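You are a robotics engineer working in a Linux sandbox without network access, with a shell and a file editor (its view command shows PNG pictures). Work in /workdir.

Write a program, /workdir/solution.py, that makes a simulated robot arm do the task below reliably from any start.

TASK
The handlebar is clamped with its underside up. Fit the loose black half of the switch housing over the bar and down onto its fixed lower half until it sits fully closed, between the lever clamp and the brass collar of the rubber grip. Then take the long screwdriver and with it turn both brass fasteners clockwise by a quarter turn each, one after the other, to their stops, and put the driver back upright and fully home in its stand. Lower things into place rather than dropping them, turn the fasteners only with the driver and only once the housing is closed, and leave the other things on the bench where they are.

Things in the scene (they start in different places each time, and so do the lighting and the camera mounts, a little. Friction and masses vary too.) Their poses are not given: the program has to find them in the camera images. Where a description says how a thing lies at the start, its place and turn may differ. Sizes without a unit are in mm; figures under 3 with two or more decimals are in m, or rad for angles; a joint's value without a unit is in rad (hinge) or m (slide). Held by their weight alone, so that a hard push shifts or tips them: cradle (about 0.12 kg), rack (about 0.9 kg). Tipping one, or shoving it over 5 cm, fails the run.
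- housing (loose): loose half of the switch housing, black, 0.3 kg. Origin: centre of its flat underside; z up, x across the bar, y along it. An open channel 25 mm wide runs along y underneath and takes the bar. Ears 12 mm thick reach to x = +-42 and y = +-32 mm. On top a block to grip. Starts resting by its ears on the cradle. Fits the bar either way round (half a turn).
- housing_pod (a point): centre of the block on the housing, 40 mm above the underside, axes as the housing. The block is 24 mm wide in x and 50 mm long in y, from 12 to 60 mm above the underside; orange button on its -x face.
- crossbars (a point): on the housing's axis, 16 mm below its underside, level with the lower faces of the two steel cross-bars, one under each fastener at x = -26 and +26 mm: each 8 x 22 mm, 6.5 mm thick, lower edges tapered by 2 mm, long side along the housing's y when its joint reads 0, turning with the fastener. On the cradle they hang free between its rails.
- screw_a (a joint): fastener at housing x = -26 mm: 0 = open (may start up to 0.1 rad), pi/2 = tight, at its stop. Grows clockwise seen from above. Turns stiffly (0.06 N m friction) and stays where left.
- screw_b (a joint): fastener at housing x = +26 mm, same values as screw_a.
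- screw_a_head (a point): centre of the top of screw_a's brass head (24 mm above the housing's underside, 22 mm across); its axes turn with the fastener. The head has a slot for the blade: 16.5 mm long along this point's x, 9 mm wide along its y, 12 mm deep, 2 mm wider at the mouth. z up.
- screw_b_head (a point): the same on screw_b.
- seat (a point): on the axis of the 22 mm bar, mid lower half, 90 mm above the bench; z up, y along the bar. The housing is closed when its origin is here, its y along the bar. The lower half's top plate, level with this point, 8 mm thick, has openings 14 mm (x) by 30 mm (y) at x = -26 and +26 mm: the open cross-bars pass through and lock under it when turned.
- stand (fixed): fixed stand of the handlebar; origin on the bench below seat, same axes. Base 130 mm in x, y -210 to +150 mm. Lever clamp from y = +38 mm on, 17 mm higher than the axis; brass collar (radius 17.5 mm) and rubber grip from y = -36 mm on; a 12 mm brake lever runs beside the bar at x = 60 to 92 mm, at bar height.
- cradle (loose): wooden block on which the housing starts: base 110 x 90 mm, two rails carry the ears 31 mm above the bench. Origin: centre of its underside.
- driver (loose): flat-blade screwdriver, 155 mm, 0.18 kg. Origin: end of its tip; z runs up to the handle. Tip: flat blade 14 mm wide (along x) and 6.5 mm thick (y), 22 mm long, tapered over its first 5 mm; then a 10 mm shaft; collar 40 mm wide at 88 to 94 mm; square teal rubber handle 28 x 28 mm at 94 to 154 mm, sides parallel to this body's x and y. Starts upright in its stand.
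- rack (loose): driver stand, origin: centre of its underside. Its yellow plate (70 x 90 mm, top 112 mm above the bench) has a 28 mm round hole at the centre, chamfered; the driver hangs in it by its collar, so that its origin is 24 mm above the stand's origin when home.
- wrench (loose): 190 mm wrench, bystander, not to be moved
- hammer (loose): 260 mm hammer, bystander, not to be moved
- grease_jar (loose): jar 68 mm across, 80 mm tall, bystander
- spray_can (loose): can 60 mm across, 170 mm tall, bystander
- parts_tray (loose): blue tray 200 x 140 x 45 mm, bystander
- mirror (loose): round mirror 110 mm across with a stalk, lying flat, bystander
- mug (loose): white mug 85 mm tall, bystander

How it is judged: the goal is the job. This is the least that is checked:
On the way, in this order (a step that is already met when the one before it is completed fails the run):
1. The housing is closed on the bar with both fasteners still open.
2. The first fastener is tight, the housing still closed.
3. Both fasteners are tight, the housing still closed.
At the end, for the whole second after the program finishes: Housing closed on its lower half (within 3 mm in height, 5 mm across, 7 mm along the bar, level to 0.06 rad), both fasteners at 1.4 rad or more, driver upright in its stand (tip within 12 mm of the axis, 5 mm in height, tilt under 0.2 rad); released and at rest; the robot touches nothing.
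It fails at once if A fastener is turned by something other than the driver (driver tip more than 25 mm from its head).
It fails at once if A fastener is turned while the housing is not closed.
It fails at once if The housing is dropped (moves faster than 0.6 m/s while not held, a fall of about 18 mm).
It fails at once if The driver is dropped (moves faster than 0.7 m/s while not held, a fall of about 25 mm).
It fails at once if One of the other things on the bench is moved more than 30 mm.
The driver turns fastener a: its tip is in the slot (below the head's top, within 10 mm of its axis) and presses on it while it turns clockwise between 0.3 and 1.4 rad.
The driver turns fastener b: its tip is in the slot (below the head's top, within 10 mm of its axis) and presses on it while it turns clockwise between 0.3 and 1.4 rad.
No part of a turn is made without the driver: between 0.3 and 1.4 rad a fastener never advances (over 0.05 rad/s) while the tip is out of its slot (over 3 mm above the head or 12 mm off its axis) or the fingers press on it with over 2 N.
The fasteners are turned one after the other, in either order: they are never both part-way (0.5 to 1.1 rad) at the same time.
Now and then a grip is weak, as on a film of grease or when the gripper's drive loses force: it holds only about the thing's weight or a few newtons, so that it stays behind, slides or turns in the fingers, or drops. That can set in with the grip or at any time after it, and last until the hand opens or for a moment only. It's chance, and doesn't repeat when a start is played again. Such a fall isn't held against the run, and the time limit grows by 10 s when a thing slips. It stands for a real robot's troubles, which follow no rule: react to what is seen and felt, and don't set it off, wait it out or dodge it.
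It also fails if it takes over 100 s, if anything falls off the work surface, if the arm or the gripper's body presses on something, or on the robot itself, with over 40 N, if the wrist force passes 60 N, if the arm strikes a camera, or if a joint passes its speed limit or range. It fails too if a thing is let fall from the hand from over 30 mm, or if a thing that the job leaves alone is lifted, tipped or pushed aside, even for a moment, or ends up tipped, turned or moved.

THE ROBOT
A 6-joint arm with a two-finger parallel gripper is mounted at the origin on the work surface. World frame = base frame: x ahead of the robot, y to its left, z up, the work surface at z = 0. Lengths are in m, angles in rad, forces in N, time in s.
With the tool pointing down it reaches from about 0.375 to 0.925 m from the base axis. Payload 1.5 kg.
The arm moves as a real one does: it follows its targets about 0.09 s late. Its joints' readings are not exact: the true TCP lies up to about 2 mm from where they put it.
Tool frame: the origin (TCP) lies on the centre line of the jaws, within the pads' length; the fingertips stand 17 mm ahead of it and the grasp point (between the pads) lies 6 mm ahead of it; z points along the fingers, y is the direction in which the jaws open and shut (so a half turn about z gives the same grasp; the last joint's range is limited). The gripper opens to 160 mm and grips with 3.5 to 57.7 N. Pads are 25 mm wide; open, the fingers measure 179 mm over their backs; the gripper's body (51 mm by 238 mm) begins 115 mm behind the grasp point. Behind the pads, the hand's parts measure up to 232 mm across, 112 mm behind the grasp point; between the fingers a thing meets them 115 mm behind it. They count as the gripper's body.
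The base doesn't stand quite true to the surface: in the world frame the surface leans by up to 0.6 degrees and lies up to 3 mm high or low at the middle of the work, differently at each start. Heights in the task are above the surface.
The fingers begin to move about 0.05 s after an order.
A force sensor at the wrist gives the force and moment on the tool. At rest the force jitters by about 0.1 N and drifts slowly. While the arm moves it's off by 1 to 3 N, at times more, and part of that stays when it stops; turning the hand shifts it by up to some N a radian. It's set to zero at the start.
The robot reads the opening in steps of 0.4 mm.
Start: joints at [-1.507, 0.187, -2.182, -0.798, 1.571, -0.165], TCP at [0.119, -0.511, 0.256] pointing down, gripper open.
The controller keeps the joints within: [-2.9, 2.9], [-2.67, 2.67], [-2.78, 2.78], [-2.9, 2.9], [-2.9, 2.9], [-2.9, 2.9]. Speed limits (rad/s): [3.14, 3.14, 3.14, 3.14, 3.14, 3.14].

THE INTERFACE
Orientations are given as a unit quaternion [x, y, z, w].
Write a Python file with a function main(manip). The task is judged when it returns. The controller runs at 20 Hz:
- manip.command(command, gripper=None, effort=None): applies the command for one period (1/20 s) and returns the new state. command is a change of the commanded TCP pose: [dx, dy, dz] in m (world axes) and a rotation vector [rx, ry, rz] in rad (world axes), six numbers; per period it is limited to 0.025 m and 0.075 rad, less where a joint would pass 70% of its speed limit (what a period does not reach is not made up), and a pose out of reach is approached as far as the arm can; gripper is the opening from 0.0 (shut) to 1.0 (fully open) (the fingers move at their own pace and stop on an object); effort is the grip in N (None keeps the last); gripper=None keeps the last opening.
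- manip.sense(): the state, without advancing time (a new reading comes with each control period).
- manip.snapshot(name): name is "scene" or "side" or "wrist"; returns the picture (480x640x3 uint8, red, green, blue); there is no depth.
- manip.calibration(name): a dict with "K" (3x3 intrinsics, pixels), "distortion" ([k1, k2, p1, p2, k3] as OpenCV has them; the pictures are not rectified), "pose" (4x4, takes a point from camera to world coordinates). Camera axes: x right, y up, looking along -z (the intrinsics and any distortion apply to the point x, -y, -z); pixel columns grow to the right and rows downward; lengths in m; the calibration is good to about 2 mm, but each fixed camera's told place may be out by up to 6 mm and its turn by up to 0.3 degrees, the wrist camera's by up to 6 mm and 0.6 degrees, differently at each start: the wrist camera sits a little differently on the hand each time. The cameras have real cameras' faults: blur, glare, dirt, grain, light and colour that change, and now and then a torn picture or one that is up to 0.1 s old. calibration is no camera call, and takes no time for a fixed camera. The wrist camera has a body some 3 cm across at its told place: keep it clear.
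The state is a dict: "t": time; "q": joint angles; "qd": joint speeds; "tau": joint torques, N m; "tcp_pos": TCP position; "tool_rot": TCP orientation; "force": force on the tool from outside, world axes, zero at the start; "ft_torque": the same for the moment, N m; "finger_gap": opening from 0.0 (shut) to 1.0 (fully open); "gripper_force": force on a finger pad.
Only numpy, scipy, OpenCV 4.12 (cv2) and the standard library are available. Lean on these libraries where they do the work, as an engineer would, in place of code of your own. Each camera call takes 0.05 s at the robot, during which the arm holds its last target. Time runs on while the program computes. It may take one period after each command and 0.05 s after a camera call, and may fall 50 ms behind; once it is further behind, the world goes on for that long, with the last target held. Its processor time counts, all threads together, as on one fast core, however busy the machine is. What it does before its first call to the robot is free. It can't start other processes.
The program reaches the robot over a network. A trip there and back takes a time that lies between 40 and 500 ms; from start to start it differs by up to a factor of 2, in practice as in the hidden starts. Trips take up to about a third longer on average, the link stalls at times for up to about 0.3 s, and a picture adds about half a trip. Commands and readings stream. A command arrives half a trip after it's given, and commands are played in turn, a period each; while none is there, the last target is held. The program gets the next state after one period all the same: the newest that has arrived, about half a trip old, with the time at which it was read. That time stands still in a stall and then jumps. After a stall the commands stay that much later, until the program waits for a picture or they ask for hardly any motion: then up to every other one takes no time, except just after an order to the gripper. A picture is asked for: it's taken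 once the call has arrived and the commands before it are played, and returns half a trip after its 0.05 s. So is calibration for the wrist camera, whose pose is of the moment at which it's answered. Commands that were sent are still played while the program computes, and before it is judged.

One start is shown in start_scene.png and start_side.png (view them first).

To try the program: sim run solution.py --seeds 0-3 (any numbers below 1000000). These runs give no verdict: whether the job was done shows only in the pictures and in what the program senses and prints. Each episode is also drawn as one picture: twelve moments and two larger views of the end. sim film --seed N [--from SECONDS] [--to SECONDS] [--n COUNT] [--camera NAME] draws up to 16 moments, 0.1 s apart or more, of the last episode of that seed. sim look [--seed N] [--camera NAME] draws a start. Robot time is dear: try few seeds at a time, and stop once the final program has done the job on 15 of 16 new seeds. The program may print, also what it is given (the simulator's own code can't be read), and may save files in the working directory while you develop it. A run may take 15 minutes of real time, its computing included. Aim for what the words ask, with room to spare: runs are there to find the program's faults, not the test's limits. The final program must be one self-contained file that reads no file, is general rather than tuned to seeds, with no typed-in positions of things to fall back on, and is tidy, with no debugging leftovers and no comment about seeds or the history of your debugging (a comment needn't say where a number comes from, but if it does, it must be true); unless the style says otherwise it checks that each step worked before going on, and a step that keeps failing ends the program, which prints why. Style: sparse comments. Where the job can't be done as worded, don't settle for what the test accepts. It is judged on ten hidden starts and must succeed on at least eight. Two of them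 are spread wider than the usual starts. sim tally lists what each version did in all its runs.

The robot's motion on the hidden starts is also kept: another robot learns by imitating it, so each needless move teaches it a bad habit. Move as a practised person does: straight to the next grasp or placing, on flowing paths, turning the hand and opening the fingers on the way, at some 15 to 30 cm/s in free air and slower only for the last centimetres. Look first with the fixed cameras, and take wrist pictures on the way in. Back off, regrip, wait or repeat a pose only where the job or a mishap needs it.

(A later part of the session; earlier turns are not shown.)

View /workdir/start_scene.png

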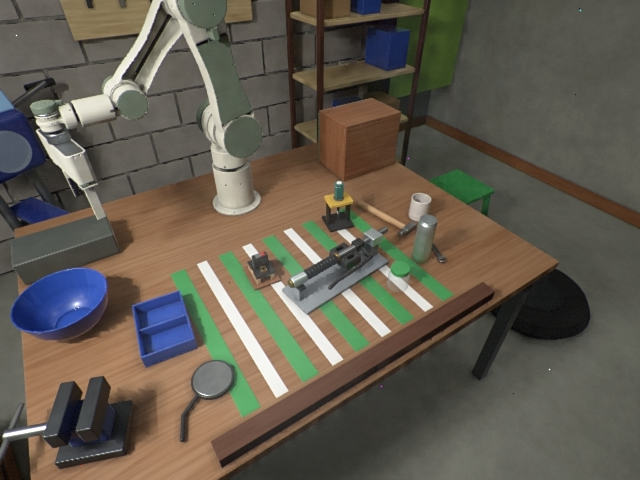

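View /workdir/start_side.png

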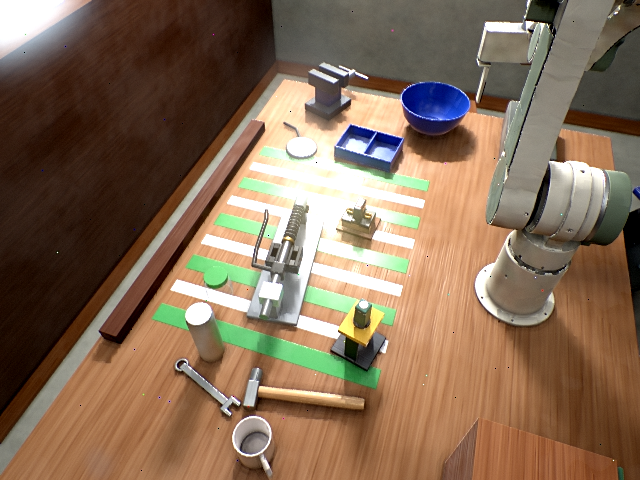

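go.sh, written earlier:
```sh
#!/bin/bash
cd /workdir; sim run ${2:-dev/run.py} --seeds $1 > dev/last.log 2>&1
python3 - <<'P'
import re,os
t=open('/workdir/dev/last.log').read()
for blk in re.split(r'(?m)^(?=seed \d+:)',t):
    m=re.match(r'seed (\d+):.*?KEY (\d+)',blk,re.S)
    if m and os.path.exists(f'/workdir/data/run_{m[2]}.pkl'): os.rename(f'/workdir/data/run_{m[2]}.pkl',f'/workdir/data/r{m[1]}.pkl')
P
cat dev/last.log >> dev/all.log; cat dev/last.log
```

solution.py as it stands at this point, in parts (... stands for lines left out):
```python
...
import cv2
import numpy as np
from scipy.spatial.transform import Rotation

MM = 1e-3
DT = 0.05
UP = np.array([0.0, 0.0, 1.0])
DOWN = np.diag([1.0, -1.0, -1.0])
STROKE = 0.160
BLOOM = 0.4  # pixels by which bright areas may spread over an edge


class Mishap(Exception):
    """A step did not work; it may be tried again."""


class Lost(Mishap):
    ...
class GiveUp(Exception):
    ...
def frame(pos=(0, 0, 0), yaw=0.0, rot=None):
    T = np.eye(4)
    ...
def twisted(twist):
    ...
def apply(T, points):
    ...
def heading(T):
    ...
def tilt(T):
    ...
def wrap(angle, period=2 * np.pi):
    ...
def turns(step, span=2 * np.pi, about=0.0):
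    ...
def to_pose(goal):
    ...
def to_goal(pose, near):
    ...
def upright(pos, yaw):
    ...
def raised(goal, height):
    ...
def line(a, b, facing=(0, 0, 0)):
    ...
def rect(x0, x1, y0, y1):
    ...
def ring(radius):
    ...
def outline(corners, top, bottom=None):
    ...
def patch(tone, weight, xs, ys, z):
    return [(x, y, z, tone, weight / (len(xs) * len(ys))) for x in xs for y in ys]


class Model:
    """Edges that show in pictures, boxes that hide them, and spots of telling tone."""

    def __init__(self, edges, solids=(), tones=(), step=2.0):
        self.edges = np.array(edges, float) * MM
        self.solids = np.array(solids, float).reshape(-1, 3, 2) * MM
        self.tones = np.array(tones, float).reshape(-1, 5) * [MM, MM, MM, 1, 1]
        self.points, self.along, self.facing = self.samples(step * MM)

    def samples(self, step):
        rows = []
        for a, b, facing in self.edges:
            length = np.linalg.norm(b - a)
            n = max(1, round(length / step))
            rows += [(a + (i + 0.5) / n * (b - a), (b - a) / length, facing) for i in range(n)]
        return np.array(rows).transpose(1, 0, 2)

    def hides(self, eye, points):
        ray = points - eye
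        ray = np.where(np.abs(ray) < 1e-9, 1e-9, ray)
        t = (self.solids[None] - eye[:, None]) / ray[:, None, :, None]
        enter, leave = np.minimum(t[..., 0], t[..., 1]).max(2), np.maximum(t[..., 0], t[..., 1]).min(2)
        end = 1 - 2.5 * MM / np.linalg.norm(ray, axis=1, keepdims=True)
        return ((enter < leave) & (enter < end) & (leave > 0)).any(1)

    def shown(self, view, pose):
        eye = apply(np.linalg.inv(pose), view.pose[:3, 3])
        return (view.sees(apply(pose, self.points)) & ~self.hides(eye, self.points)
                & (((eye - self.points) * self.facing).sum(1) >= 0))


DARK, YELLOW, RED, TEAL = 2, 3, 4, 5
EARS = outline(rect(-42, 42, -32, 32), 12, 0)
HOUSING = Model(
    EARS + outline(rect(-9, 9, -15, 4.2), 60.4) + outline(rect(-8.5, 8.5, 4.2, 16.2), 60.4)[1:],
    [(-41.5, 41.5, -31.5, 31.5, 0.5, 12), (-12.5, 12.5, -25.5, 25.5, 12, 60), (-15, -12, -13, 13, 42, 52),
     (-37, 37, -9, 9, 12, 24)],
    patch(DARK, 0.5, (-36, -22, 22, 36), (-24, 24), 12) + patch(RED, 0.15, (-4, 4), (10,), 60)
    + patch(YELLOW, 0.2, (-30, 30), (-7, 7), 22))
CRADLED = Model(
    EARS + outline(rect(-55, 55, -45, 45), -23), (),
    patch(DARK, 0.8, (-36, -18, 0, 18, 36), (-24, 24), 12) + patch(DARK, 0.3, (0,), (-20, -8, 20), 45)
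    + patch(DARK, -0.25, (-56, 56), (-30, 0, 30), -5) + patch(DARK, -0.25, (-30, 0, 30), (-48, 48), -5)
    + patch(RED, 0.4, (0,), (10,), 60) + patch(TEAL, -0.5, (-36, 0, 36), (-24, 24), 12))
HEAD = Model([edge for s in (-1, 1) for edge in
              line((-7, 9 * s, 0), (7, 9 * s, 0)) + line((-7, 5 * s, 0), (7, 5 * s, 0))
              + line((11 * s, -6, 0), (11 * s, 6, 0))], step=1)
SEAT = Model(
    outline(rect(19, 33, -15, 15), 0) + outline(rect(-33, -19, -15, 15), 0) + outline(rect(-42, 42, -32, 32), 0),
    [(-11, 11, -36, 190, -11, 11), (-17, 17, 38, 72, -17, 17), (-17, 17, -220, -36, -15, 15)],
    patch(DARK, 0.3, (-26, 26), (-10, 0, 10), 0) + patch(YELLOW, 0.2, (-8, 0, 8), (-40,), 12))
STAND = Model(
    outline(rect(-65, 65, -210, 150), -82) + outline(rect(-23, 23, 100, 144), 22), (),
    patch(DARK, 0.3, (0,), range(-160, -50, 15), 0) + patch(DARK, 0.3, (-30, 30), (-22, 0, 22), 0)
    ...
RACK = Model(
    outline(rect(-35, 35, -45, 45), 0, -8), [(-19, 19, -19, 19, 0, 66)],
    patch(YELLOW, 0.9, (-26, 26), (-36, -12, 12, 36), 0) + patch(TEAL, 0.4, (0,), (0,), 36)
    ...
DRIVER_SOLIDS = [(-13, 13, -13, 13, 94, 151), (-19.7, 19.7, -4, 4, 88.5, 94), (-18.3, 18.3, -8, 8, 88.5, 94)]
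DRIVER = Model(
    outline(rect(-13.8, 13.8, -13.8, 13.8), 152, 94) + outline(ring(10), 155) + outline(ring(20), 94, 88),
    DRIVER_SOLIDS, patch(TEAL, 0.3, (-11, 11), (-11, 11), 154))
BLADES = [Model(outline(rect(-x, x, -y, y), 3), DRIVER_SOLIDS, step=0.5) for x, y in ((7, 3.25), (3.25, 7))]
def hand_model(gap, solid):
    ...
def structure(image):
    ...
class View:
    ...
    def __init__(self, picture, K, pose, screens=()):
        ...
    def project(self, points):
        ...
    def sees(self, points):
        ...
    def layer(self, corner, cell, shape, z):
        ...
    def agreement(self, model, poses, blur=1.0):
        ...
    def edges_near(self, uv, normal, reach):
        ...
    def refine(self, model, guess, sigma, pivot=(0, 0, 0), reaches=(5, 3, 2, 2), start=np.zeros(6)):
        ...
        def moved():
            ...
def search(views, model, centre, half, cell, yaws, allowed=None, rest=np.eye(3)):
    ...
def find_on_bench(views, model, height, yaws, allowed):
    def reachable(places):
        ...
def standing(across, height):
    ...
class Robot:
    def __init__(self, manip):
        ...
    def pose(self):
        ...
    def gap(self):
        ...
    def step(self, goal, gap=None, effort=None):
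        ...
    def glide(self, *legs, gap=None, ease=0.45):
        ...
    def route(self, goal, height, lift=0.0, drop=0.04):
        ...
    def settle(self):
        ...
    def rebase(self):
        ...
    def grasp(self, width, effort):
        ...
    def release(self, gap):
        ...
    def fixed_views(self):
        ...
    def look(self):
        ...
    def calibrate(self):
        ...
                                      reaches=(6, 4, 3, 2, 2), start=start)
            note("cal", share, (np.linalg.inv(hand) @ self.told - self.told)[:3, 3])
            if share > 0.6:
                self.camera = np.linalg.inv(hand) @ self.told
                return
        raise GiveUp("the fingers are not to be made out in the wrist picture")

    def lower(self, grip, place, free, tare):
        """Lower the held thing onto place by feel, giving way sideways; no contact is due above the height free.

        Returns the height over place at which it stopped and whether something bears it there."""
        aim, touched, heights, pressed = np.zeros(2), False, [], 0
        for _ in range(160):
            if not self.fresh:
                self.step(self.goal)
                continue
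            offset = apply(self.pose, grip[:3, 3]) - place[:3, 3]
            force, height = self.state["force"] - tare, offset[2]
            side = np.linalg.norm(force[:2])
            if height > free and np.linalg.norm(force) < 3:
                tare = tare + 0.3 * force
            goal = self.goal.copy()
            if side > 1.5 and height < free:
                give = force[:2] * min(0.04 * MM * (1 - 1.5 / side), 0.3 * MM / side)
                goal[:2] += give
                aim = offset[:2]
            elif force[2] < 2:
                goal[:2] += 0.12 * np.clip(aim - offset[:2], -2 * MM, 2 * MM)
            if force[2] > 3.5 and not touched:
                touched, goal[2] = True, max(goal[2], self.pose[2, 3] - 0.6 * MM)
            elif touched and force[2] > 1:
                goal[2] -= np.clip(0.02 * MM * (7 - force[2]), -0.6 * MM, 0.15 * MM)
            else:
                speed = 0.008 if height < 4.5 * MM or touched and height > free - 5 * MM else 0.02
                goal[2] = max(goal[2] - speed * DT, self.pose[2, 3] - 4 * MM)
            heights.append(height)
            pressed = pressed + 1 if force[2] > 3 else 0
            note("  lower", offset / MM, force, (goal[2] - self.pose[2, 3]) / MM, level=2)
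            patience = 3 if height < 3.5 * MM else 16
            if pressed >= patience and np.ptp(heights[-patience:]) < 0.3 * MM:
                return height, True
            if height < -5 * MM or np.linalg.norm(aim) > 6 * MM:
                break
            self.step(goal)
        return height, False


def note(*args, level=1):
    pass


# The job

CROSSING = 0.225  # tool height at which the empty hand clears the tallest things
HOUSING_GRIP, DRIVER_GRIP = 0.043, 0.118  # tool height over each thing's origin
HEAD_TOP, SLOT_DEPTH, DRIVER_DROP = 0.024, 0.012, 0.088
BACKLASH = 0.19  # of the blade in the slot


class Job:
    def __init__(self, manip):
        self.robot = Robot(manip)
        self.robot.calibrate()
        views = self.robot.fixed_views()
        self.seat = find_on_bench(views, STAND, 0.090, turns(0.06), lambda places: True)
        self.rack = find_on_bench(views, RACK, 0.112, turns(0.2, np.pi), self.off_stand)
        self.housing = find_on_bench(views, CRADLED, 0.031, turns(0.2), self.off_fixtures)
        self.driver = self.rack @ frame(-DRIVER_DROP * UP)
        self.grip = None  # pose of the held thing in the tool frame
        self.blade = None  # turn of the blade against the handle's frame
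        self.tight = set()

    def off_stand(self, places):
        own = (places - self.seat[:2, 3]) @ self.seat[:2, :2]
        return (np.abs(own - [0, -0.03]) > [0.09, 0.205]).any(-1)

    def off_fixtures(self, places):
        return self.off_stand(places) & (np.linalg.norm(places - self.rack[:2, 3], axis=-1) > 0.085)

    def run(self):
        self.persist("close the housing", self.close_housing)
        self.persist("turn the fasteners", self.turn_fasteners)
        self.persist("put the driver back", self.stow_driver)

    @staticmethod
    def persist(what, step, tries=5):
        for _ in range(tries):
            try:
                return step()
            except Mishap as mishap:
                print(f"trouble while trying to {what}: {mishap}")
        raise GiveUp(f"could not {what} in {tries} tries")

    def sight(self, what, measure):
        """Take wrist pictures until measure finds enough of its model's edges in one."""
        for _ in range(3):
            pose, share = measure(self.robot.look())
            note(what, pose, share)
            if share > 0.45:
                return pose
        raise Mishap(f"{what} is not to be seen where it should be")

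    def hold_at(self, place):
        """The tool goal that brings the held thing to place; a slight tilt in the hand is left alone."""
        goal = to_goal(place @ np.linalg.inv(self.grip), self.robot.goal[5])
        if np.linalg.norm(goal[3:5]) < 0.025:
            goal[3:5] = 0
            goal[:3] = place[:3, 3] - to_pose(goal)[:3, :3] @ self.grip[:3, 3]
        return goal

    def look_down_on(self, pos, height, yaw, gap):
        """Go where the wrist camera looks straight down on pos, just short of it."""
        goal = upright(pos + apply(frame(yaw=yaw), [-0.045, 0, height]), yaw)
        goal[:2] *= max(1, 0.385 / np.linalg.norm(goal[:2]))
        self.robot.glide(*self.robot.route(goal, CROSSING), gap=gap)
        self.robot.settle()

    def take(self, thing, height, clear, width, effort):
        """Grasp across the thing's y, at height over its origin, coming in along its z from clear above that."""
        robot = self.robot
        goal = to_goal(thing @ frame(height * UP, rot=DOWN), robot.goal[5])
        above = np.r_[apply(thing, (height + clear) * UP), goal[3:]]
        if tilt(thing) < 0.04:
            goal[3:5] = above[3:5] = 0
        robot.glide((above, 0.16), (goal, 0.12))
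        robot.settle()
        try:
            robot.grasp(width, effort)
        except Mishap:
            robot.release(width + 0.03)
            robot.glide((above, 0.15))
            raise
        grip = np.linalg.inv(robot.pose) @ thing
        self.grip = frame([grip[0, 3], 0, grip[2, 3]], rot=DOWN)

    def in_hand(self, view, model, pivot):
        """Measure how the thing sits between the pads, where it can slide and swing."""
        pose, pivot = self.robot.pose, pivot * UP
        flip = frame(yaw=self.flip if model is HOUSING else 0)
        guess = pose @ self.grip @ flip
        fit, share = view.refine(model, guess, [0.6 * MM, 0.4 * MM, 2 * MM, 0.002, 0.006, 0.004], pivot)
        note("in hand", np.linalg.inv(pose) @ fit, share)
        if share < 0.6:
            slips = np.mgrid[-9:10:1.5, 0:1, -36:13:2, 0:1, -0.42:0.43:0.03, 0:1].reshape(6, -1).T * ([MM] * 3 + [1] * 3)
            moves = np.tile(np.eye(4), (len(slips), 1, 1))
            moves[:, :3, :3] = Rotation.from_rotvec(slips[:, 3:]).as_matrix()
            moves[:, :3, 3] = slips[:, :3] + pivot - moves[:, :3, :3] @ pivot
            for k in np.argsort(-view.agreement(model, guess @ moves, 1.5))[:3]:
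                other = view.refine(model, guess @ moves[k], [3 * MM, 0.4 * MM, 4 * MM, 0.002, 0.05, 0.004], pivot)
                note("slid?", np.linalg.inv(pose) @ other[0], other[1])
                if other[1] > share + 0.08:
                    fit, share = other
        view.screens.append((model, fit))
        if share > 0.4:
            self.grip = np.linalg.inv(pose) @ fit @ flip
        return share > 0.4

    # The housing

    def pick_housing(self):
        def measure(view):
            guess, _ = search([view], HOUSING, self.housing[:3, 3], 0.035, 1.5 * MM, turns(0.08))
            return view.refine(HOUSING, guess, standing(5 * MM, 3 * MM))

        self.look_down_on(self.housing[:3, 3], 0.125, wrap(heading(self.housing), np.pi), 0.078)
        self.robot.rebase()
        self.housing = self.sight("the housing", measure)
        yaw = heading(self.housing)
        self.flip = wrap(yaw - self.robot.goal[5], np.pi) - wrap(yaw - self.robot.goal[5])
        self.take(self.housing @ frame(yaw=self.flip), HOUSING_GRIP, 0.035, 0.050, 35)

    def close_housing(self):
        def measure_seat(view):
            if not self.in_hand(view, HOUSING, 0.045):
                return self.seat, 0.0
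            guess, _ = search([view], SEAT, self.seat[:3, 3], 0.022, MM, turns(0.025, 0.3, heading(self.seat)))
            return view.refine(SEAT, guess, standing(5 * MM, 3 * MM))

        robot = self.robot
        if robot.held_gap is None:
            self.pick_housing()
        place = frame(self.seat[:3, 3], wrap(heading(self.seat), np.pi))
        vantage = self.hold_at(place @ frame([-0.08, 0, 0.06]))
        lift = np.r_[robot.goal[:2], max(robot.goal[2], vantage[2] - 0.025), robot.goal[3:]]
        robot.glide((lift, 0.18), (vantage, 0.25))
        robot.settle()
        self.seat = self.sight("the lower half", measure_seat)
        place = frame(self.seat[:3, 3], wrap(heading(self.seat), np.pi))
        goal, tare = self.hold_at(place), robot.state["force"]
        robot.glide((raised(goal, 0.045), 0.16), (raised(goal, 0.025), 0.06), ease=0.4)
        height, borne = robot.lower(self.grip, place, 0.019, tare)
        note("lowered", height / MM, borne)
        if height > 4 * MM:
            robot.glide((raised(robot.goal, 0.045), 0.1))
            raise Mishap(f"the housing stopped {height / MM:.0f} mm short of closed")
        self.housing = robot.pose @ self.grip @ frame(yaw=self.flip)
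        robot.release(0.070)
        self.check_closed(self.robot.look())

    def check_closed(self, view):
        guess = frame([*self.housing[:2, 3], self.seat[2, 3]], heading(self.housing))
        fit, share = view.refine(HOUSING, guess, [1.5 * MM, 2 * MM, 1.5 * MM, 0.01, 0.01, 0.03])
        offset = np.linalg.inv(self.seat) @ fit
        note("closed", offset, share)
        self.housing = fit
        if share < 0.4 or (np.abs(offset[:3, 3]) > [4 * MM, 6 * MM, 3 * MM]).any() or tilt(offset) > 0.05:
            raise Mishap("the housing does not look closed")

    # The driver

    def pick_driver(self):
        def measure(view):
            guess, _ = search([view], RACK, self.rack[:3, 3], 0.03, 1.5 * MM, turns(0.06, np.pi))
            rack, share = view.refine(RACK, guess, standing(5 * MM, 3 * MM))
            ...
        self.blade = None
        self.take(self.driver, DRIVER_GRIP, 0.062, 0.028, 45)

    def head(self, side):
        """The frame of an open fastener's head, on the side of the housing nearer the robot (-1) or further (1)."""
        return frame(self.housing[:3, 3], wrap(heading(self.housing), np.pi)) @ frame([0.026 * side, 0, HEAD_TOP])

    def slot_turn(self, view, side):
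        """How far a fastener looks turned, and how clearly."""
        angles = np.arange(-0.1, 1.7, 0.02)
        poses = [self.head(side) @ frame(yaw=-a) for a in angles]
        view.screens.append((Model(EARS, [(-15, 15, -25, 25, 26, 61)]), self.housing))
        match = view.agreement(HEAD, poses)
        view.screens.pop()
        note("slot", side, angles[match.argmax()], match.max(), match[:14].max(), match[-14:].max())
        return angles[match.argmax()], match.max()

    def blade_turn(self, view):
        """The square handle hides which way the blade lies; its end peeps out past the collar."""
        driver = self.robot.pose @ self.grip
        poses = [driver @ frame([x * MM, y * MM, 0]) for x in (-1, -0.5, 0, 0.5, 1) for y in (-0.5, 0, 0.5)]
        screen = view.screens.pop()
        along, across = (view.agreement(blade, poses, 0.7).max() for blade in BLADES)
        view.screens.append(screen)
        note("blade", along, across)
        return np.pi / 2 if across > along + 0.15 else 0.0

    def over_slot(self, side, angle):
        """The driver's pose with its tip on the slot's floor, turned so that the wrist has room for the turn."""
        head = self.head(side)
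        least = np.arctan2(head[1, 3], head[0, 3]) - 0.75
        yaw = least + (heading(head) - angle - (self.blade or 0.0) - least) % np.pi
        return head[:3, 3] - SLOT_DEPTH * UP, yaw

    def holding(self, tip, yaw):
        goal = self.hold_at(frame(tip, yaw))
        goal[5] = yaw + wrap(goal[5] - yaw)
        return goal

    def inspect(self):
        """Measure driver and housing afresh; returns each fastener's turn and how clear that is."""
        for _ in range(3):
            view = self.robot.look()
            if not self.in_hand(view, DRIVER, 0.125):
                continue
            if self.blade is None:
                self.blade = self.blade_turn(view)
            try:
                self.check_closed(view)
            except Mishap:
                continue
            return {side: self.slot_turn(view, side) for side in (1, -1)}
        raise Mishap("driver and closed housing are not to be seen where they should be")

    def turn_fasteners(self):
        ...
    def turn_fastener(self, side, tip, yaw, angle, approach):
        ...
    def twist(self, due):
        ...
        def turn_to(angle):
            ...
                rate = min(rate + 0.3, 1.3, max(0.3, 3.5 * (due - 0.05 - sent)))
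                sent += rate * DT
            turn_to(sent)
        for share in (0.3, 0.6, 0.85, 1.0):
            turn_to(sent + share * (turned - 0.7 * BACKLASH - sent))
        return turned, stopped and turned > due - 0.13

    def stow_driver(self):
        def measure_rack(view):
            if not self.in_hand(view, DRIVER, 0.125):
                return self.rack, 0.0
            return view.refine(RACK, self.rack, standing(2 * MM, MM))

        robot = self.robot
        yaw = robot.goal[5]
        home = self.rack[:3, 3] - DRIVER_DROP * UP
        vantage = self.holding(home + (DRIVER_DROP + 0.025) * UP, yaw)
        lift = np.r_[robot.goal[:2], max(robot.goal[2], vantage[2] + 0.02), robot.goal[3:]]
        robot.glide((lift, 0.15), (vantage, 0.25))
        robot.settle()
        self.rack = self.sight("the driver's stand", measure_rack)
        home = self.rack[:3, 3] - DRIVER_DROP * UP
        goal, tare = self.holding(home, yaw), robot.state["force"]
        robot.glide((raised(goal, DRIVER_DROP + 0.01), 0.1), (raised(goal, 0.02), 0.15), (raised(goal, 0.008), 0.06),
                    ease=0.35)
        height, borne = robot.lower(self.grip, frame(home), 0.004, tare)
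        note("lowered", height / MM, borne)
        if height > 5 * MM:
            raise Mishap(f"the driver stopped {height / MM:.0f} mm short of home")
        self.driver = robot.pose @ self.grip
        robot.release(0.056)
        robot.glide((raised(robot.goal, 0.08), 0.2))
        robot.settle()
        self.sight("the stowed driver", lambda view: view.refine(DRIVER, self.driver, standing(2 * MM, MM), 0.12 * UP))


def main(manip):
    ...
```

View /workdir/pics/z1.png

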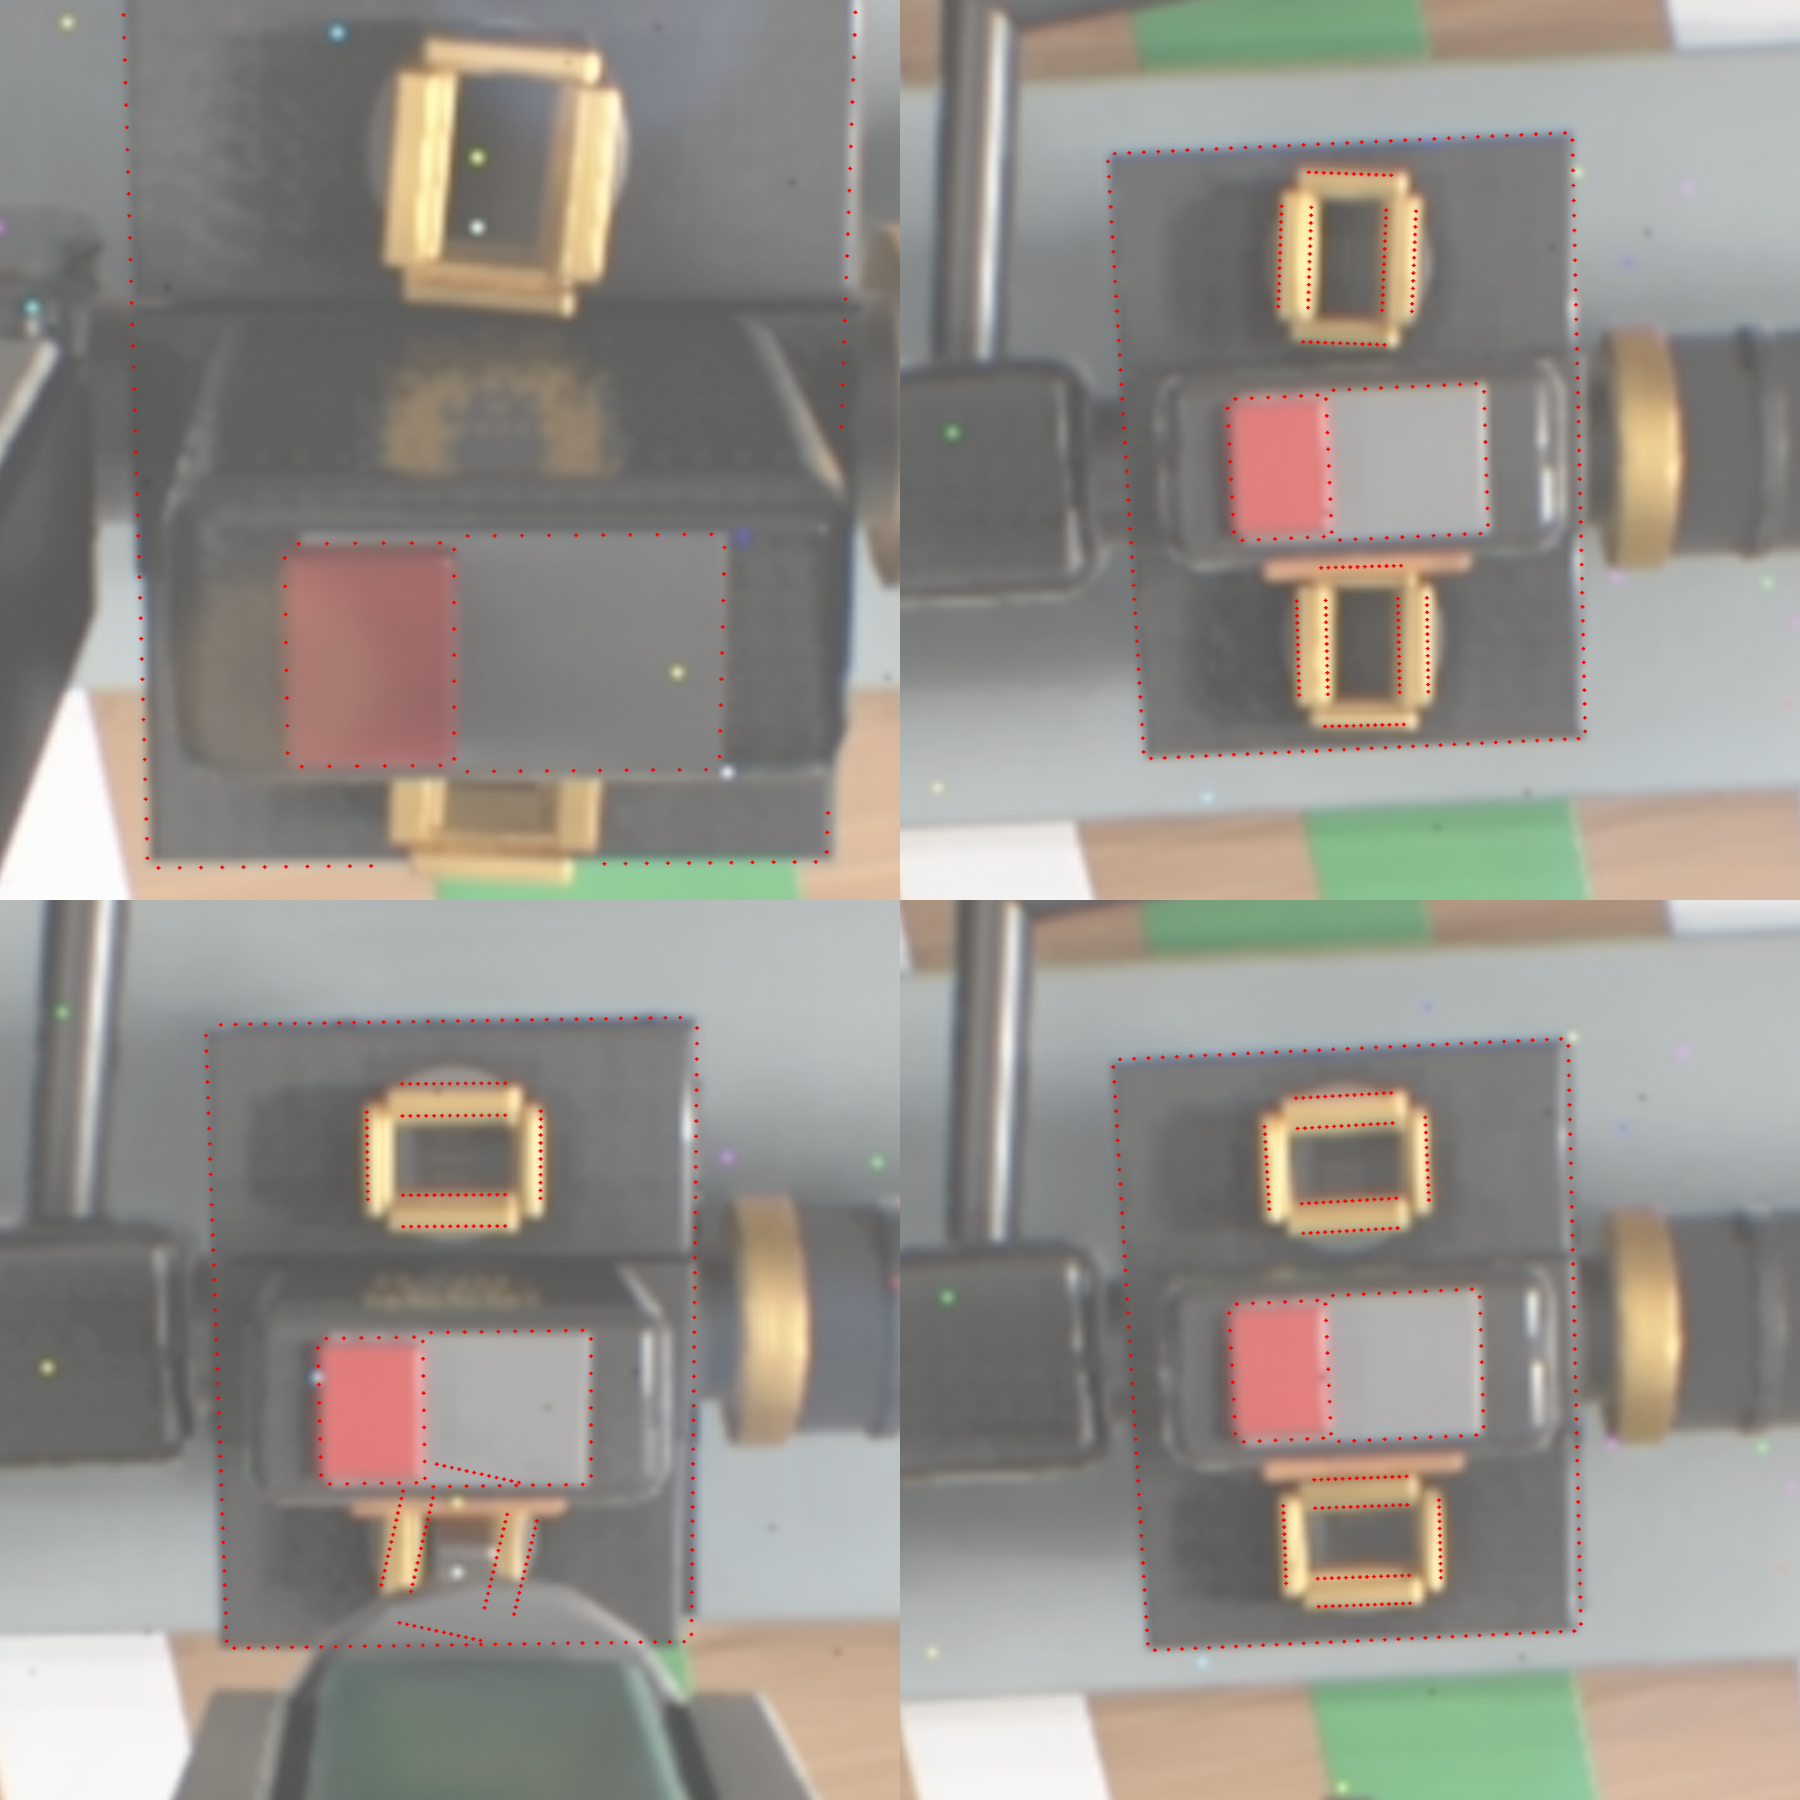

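```bash
cd /workdir; cat > dev/ed.py <<'E'
class Ed:
    def __init__(e,p='/workdir/solution.py'): e.p=p; e.s=open(p).read()
    def rep(e,a,b):
        assert e.s.count(a)==1,(e.s.count(a),a); e.s=e.s.replace(a,b)
    def span(e,a,b,new):
        assert e.s.count(a)==1,(e.s.count(a),a); i=e.s.index(a); j=e.s.index(b,i+1); e.s=e.s[:i]+new+e.s[j:]
    def save(e): open(e.p,'w').write(e.s)
E
cd dev; python3 - <<'E'
from ed import Ed
e=Ed()
e.span("    def lower(self, grip","def note(",'''    def lower(self, grip, place, free, tare):
        """Lower the held thing onto place by feel, giving way sideways; no contact is due above the height free.

        Returns the height over place at which it stopped."""
        aim, speed, touched, heights, pressed = np.zeros(2), 0.0, False, [], 0
        for _ in range(160):
            if not self.fresh:
                self.step(self.goal)
                continue
            offset = apply(self.pose, grip[:3, 3]) - place[:3, 3]
            force, height = self.state["force"] - tare, offset[2]
            side = np.linalg.norm(force[:2])
            if height > free and np.linalg.norm(force) < 3:
                tare = tare + 0.3 * force
            goal = self.goal.copy()
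            if side > 1.5 and height < free:
                goal[:2] += force[:2] * min(0.04 * MM * (1 - 1.5 / side), 0.3 * MM / side)
                aim = offset[:2]
            elif force[2] < 1.5 and height > 2 * MM:
                goal[:2] += 0.08 * np.clip(aim - offset[:2], -2 * MM, 2 * MM)
            if force[2] > 3.5 and not touched:
                touched, speed, goal[2] = True, 0.0, max(goal[2], self.pose[2, 3] - 0.6 * MM)
            elif touched and force[2] > 1.5:
                speed = 0.0
                goal[2] -= np.clip(0.02 * MM * (6 - force[2]), -0.6 * MM, 0.1 * MM)
            else:
                speed = min(speed + 0.004, np.interp(height, [2 * MM, 8 * MM], [0.007, 0.022]))
                goal[2] = max(goal[2] - speed * DT, self.pose[2, 3] - 5 * MM)
            heights.append(height)
            pressed = pressed + 1 if force[2] > 3 else 0
            note("  lower", offset / MM, force, (goal[2] - self.pose[2, 3]) / MM, level=2)
            patience = 2 if height < 3.5 * MM else 16
            if pressed >= patience and np.ptp(heights[-patience:]) < 0.3 * MM:
                break
            if height < -5 * MM or np.linalg.norm(aim) > 6 * MM:
                break
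            self.step(goal)
        self.tare = tare
        return height


''')
e.rep('''        height, borne = robot.lower(self.grip, place, 0.019, tare)
        note("lowered", height / MM, borne)''','''        height = robot.lower(self.grip, place, 0.019, tare)
        note("lowered", height / MM)''')
e.span("    def check_closed(self","    # The driver",'''    def check_closed(self, view, slack):
        guess = frame([*self.housing[:2, 3], self.seat[2, 3]], heading(self.housing))
        guess, _ = search([view], HOUSING, guess[:3, 3], 7 * MM, MM, turns(0.03, 0.18, heading(guess)))
        fit, share = view.refine(HOUSING, guess, [2 * MM, 2 * MM, 0.5 * MM * slack, *[0.003 * slack] * 2, 0.03])
        offset = np.linalg.inv(self.seat) @ fit
        note("closed", offset, share)
        self.housing = fit
        return share > 0.45 and (np.abs(offset[:3, 3]) < [4 * MM, 7 * MM, 3.5 * MM]).all() and tilt(offset) < 0.05

''')
e.rep("        self.check_closed(self.robot.look())\n",'''        if not any(self.check_closed(robot.look(), 3) for _ in range(2)):
            raise Mishap("the housing does not look closed")
''')
e.span("    def inspect(self)","    def stow_driver",'''    def inspect(self, sides):
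        """Measure driver, housing and the turn of the fasteners on sides afresh."""
        for _ in range(3):
            view = self.robot.look()
            if self.in_hand(view, DRIVER, 0.125):
                if self.blade is None:
                    self.blade = self.blade_turn(view)
                if self.check_closed(view, 1):
                    for side in sides:
                        self.read_slot(view, side)
                    return
        raise Mishap("driver and closed housing are not to be seen where they should be")

    def turn_fasteners(self):
        robot = self.robot
        if robot.held_gap is None:
            self.pick_driver()
        _, yaw = self.over_slot(1)
        over_block = self.housing[2, 3] + 0.072
        vantage = self.holding(np.r_[apply(frame(self.housing[:3, 3], yaw), [-0.06, 0, 0])[:2], over_block], yaw)
        lift = np.r_[robot.goal[:2], max(robot.goal[2], vantage[2] - 0.012), robot.goal[3:]]
        robot.glide((lift, 0.2), (vantage, 0.25))
        robot.settle()
        self.inspect((1, -1))
        last = None
        for side in (1, -1):
            if self.turn[side] > TIGHT:
                continue
            hover = raised(self.holding(*self.over_slot(side)), 0.030)
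            over = np.r_[hover[:2], vantage[2], hover[3:]]
            if last is None:
                approach = [(over, 0.18), (hover, 0.12)]
            else:
                swing = [0, 0, 0, 0, 0, 0.3 * (hover[5] - robot.goal[5])]
                clear = np.r_[robot.goal[:2], vantage[2], robot.goal[3:]]
                robot.glide((raised(robot.goal, 0.016), 0.08), (clear + swing, 0.15), (over - swing, 0.15),
                            (hover, 0.12), ease=0.35)
                robot.settle()
                self.inspect((last,))
                approach = []
            self.turn_fastener(side, approach)
            last = side
        if min(self.turn.values()) < TIGHT:
            raise Mishap("a fastener does not look tight")

    def turn_fastener(self, side, approach):
        robot = self.robot
        tip, yaw = self.over_slot(side)
        tare = robot.state["force"]
        robot.glide(*approach, (raised(self.holding(tip, yaw), 0.019), 0.06), ease=0.35)
        height = robot.lower(self.grip, frame(tip), 0.015, tare)
        note("lowered", height / MM)
        if height > 5 * MM:
            raise Mishap(f"the blade stopped {height / MM:.0f} mm short of the slot's floor")
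        due = np.pi / 2 - self.turn[side] + PLAY
        turned = robot.twist(self.grip[:3, 3], due)
        note("turned", turned, due)
        if turned is None or turned < due - 0.12:
            raise Mishap("the fastener's stop was not felt where it should be")
        self.turn[side] = np.pi / 2

''')
e.rep("        self.tare = tare\n        return height\n",'''        self.tare = tare
        return height

    def twist(self, point, due):
        """Turn clockwise about the upright through a tool point until a stop is felt, then ease off.

        Returns the angle at which the stop was felt, or None."""
        def turn_to(angle):
            self.step(to_goal(frame(axis, -angle) @ frame(-arm, rot=rot), self.goal[5]))

        rot, yaw = to_pose(self.goal)[:3, :3], self.goal[5]
        arm = rot @ point
        axis, rest = self.goal[:3] + arm, self.state["ft_torque"][2]
        sent, rate, stop, torques = 0.0, 0.0, None, []
        while stop is None and sent < due + 0.45:
            if self.fresh:
                force, torque = self.state["force"] - self.tare, self.state["ft_torque"][2] - rest
                turned = yaw - to_goal(self.pose, self.goal[5])[5]
                note("  twist", sent, turned, force, torque, self.gap / MM, level=2)
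                if torque > STOP_TORQUE:
                    stop = turned
                    break
                axis += 0.025 * MM * np.clip(force - np.clip(force, [-2.5, -2.5, 3], [2.5, 2.5, 7]), -8, 8)
                rate = min(rate + 0.3, 1.35, max(0.45, 4 * (due - sent)))
                sent += rate * DT
            turn_to(sent)
        for share in (0.2, 0.5, 0.8, 1.0):
            turn_to(sent + share * (turned - 0.28 - sent))
        return stop
''')
e.rep("torque = self.state[\"force\"] - self.tare","torque = self.state[\"force\"] - self.tare")
e.rep("sent, rate, stop, torques = 0.0, 0.0, None, []","sent, rate, stop = 0.0, 0.0, None")
e.rep("BLOOM = 0.4","STOP_TORQUE = 0.15  # well over a fastener's friction\nBLOOM = 0.4")
e.rep("BACKLASH = 0.19  # of the blade in the slot","PLAY = 0.38  # turn that the blade's backlash and the grip's give take up before the stop is felt\nTIGHT = 1.46")
e.rep("self.tight = set()","self.turn = {1: 0.05, -1: 0.05}")
e.span("    def slot_turn(self","    def blade_turn",'''    def read_slot(self, view, side):
        angles = np.arange(-0.04, 1.66, 0.02)
        view.screens.append((BLOCK, self.housing))
        match = view.agreement(HEAD, [self.head(side) @ frame(yaw=-a) for a in angles])
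        view.screens.pop()
        note("slot", side, angles[match.argmax()], match.max(), match[:8].max(), match[-10:].max())
        if match.max() > 0.45:
            self.turn[side] = angles[match.argmax()]

''')
e.rep("HEAD = Model(","BLOCK = Model(EARS, [(-15, 15, -25, 25, 26, 61)])\nHEAD = Model(")
e.rep("def over_slot(self, side, angle)","def over_slot(self, side)")
e.rep("heading(head) - angle -","heading(head) - self.turn[side] -")
e.rep('''        height, borne = robot.lower(self.grip, frame(home), 0.004, tare)
        note("lowered", height / MM, borne)''','''        height = robot.lower(self.grip, frame(home), 0.004, tare)
        note("lowered", height / MM)''')
e.save()
E
./go.sh 0,1,3,4,5,6
```

```text
seed 0: ran (41.16 s, 0.47 s of it while the program computed)
  peaks (forces smoothed over 0.04 s; joint_speed as a share of its limit): {'wrist_N': 11.78, 'joint_speed': 0.46}
  printed:
      0.3 cal 0.960 [ 0. -0.  0.]
      5.5 the housing [520.  361.6  34.2] [ 0.157 -0.002  0.002] 0.850
     10.4 in hand [-1.1 -0.5 44.2] [ 0.002  0.    -3.141] 0.740
     10.4 the lower half [650.  -68.9  90.2] [-0.19 -0.    0.  ] 0.778
     13.4 lowered -0.554
     14.0 closed [ 1.6 -0.1 -0.4] [ 0.004 -0.005  0.014] 0.688
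     16.3 rack [ 463.6 -219.3  113. ] [-0.295 -0.001  0.   ] 0.956
     16.3 the driver [ 463.3 -219.3   25. ] [0.705 0.    0.004] 0.779
     20.9 in hand [ -0.6   0.2 120.5] [-0.     0.002 -3.141] 0.619
     20.9 blade 0.416 0.031
     20.9 closed [2.3 1.4 0. ] [ 0. -0.  0.] 0.782
     20.9 slot 1 0.080 0.823 0.823 0.252
     20.9 slot -1 0.000 0.795 0.795 0.218
     23.8 lowered -0.742
     26.3 turned 1.918 1.871
     29.0 in hand [ -0.8   0.5 120.7] [-0.     0.003 -3.141] 0.663
     29.0 closed [-0.1  2.1  0.1] [-0.001 -0.001 -0.001] 0.715
     29.0 slot 1 1.580 0.862 0.263 0.862
     31.2 lowered -0.926
     33.5 turned 2.030 1.951
     35.7 in hand [ -1.1   0.4 120.9] [-0.     0.004 -3.141] 0.663
     35.7 the driver's stand [ 463.2 -221.1  113.2] [-0.295 -0.001 -0.   ] 0.875
     38.1 lowered -2.796
     39.8 the stowed driver [ 466.1 -222.9   22.4] [-2.056 -0.003  0.003] 0.794
     39.8 !! done: housing closed, both fasteners tight, driver home
    KEY 1334081
seed 1: ran (43.45 s, 0.71 s of it while the program computed)
  peaks (forces smoothed over 0.04 s; joint_speed as a share of its limit): {'wrist_N': 13.29, 'joint_speed': 0.44}
  printed:
      0.4 cal 0.960 [0. 0. 0.]
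      5.4 the housing [516.9 195.2  30.4] [-0.318  0.002  0.003] 0.932
      9.5 in hand [-1.4 -0.1 44.6] [ 0.002  0.003 -3.141] 0.814
      9.5 the lower half [708.4  58.2  87.1] [ 0.182 -0.    -0.   ] 0.804
     12.7 lowered -1.129
     13.4 closed [ 0.1 -0.2 -2.2] [0.004 0.002 0.004] 0.623
     16.3 rack [ 500.5 -217.8  111.5] [ 0.025 -0.     0.   ] 1.000
     16.3 the driver [ 501.1 -218.    23.4] [0.332 0.001 0.   ] 0.776
     21.2 in hand [ -0.7   0.  118.2] [-0.     0.001 -3.142] 0.537
     21.4 slid? [  0.2   0.1 122.7] [ 0.    -0.023 -3.141] 0.793
     21.4 slid? [  0.3   0.1 123.5] [-0.    -0.026 -3.141] 0.768
     21.4 slid? [  0.3   0.1 122.9] [-0.    -0.024 -3.141] 0.780
     21.4 blade 0.434 0.126
     21.4 closed [ 2.   0.6 -0. ] [0. 0. 0.] 0.835
     21.4 slot 1 0.020 0.829 0.829 0.200
     21.4 slot -1 0.020 0.816 0.816 0.220
     24.8 lowered -4.528
     27.2 turned 1.976 1.931
     29.9 in hand [  0.2   0.1 122.7] [ 0.    -0.022 -3.141] 0.707
     29.9 closed [-0.3  2.3  0.1] [ 0.017 -0.    -0.   ] 0.788
     29.9 slot 1 1.580 0.743 0.150 0.743
     32.5 lowered -4.076
     34.7 turned 2.010 1.931
     37.4 in hand [ -0.1   0.  123.1] [ 0.    -0.021 -3.141] 0.841
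     37.4 the driver's stand [ 500.7 -218.1  111.3] [ 0.024 -0.     0.   ] 1.000
     40.2 lowered -5.013
     42.0 the stowed driver [ 502.7 -219.7   18.1] [-1.66   0.    -0.019] 0.780
     42.0 !! done: housing closed, both fasteners tight, driver home
    KEY 1325634
seed 3: ran (40.84 s, 0.76 s of it while the program computed)
  peaks (forces smoothed over 0.04 s; joint_speed as a share of its limit): {'wrist_N': 20.02, 'joint_speed': 0.46}
  printed:
      0.4 cal 1.000 [ 0. -0.  0.]
      4.9 the housing [494.1 116.   28.9] [-0.164 -0.003  0.003] 0.888
      9.2 in hand [-0.2 -0.  45. ] [ 0.001 -0.003 -3.141] 0.844
      9.2 the lower half [ 599.5 -114.8   87.2] [ 0.034 -0.    -0.   ] 0.841
     12.4 lowered -1.366
     13.0 closed [-0.3  0.1 -2.5] [0.006 0.002 0.011] 0.774
     15.6 rack [ 400.6 -305.3  105.8] [0.012 0.    0.   ] 1.000
     15.6 the driver [ 400.1 -305.2   17.9] [-0.583 -0.002  0.002] 0.653
     20.3 in hand [  0.    0.2 117.5] [-0.    -0.001 -3.141] 0.558
     20.5 slid? [  2.7   0.4 121.4] [-0.    -0.035 -3.141] 0.750
     20.5 slid? [  2.5   0.4 120.6] [-0.    -0.031 -3.141] 0.738
     20.5 slid? [  2.8   0.5 122. ] [ 0.    -0.038 -3.141] 0.798
     20.5 blade 0.185 0.118
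     20.6 closed [1.5 0.5 0. ] [-0.001 -0.001  0.001] 0.748
     20.6 slot 1 0.020 0.891 0.891 0.230
     20.6 slot -1 0.080 0.855 0.855 0.165
     23.8 lowered -4.177
     25.9 turned 1.940 1.931
     28.2 in hand [  3.    0.5 121.3] [-0.    -0.037 -3.141] 0.833
     28.2 closed [-0.5  1.9  0.1] [ 0.022 -0.001 -0.   ] 0.751
     28.2 slot 1 1.560 0.863 0.254 0.863
     30.8 lowered -4.691
     32.7 turned 1.859 1.871
     35.0 in hand [  2.2   0.5 121.9] [-0.    -0.034 -3.141] 0.631
     35.0 the driver's stand [ 401.1 -305.3  105.9] [ 0.013 -0.    -0.   ] 1.000
     37.6 lowered -4.001
     39.4 the stowed driver [ 403.2 -306.7   14.1] [-1.726 -0.004 -0.001] 0.803
     39.4 !! done: housing closed, both fasteners tight, driver home
    KEY 1314388
seed 4: ran (39.77 s, 0.69 s of it while the program computed)
  peaks (forces smoothed over 0.04 s; joint_speed as a share of its limit): {'wrist_N': 11.21, 'joint_speed': 0.46}
  printed:
      0.4 cal 1.000 [-0. -0. -0.]
      3.9 the housing [ 494.3 -206.8   33.9] [0.081 0.002 0.004] 0.908
      8.6 in hand [-0.3  0.1 44. ] [ 0.     0.001 -3.141] 0.857
      8.6 the lower half [620.2 102.9  90.3] [ 0.072 -0.    -0.   ] 0.830
     11.5 lowered 0.068
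     12.0 closed [ 0.5  0.4 -1.2] [-0.006  0.006  0.008] 0.798
     14.6 rack [416.8 262.5 114.6] [-0.196 -0.    -0.   ] 0.994
     14.7 the driver [417.1 262.3  26.5] [-0.159  0.001  0.002] 0.797
     19.0 in hand [ -0.7   0.1 119.7] [-0.     0.003 -3.142] 0.762
     19.0 blade 0.601 -0.113
     19.0 closed [2.  1.4 0. ] [-0.003  0.002  0.   ] 0.830
     19.0 slot 1 0.040 0.857 0.857 0.210
     19.0 slot -1 0.060 0.845 0.845 0.180
     21.8 lowered -0.708
     24.1 turned 1.976 1.911
     26.5 in hand [ -1.    0.1 120.2] [-0.     0.004 -3.142] 0.768
     26.5 closed [-0.9  1.2  0.1] [-0.005 -0.    -0.   ] 0.852
     26.5 slot 1 1.560 0.855 0.274 0.855
     28.6 lowered -0.969
     30.8 turned 1.994 1.891
     33.0 in hand [ -1.4   0.1 120.3] [0.    0.007 3.142] 0.756
     33.0 the driver's stand [417.3 262.3 114.6] [-0.197 -0.    -0.   ] 1.000
     36.5 lowered -2.411
     38.4 the stowed driver [419.7 263.8  24.5] [-1.804 -0.001  0.009] 0.886
     38.4 !! done: housing closed, both fasteners tight, driver home
    KEY 1352266
seed 5: ran (40.34 s, 0.45 s of it while the program computed)
  peaks (forces smoothed over 0.04 s; joint_speed as a share of its limit): {'wrist_N': 9.89, 'joint_speed': 0.46}
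  printed:
      0.5 cal 0.916 [-0. -0. -0.]
      3.6 the housing [ 364.  -307.8   27.2] [-0.375 -0.001  0.003] 0.854
      8.9 in hand [-0.6 -0.1 44.9] [ 0.003  0.002 -3.141] 0.716
      8.9 the lower half [628.  110.   87.2] [-0.084 -0.     0.   ] 0.844
     12.0 lowered 0.083
     12.6 closed [ 0.3  0.7 -2. ] [0.001 0.006 0.021] 0.814
     15.4 rack [389.  332.7 110.7] [-0.157  0.     0.   ] 0.981
     15.4 the driver [389.4 332.1  22.7] [-0.096 -0.     0.003] 0.754
     20.1 in hand [ -0.2   0.2 118.5] [ 0.     0.002 -3.141] 0.714
     20.1 blade 0.392 0.171
     20.1 closed [1.6 1.4 0.1] [-0.001  0.001 -0.   ] 0.762
     20.1 slot 1 0.080 0.750 0.750 0.194
     20.1 slot -1 0.020 0.837 0.837 0.224
     23.0 lowered -1.236
     25.3 turned 1.919 1.871
     27.7 in hand [ -0.5   0.3 118.6] [-0.     0.003 -3.141] 0.778
     27.7 closed [-0.9  1.7  0.1] [-0. -0.  0.] 0.796
     27.7 slot 1 1.580 0.798 0.187 0.798
     29.8 lowered -1.299
     32.0 turned 2.012 1.931
     34.6 in hand [ -0.7   0.4 118.4] [ 0.     0.005 -3.141] 0.827
     34.6 the driver's stand [390.1 332.6 110.9] [-0.158  0.     0.   ] 1.000
     36.9 lowered -0.721
     39.0 the stowed driver [392.7 333.9  22.2] [-1.945 -0.005  0.011] 0.863
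     39.0 !! done: housing closed, both fasteners tight, driver home
    KEY 1346261
seed 6: ran (40.63 s, 0.31 s of it while the program computed)
  peaks (forces smoothed over 0.04 s; joint_speed as a share of its limit): {'wrist_N': 12.55, 'joint_speed': 0.46}
  printed:
      0.3 cal 0.887 [ 0.   -0.    0.01]
      4.1 the housing [ 553.8 -233.4   30.6] [-0.307  0.002  0.004] 0.864
      8.8 in hand [-0.8 -0.1 43.1] [ 0.001  0.007 -3.141] 0.801
      8.8 the lower half [706.4  78.1  89.3] [-0.049  0.     0.   ] 0.756
     12.4 lowered -0.490
     13.2 closed [ 0.1  0.4 -2.4] [-0.008  0.011  0.007] 0.734
     15.8 rack [516.1 277.7 114.4] [ 0.213 -0.     0.   ] 1.000
     15.8 the driver [516.7 277.2  26.3] [0.367 0.001 0.001] 0.646
     20.4 in hand [ -0.5   0.1 119.6] [ 0.     0.003 -3.142] 0.709
     20.4 blade 0.390 -0.105
     20.4 closed [2.  1.5 0. ] [0.    0.001 0.001] 0.883
     20.4 slot 1 0.020 0.901 0.901 0.236
     20.4 slot -1 0.040 0.770 0.770 0.200
     23.2 lowered -0.319
     25.5 turned 1.982 1.931
     28.0 in hand [ -1.1   0.2 119.9] [ 0.     0.007 -3.141] 0.849
     28.0 closed [-0.6  1.8  0.2] [ 0.001 -0.001  0.   ] 0.846
     28.0 slot 1 1.580 0.840 0.222 0.840
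     30.1 lowered -0.295
     32.2 turned 1.953 1.911
     34.6 in hand [ -1.4   0.1 119.9] [ 0.     0.008 -3.141] 0.726
     34.6 the driver's stand [516.8 277.  114.2] [ 0.213 -0.     0.   ] 0.981
     37.2 lowered -1.494
     39.3 the stowed driver [519.1 278.   25.1] [-1.882 -0.001  0.009] 0.718
     39.3 !! done: housing closed, both fasteners tight, driver home
    KEY 1342527
seed 0 drawn, picture: /workdir/pics/film_34_0.png
seed 1 drawn, picture: /workdir/pics/film_34_1.png
seed 3 drawn, picture: /workdir/pics/film_34_3.png
seed 4 drawn, picture: /workdir/pics/film_34_4.png
seed 5 drawn, picture: /workdir/pics/film_34_5.png
seed 6 drawn, picture: /workdir/pics/film_34_6.png
6 run
```

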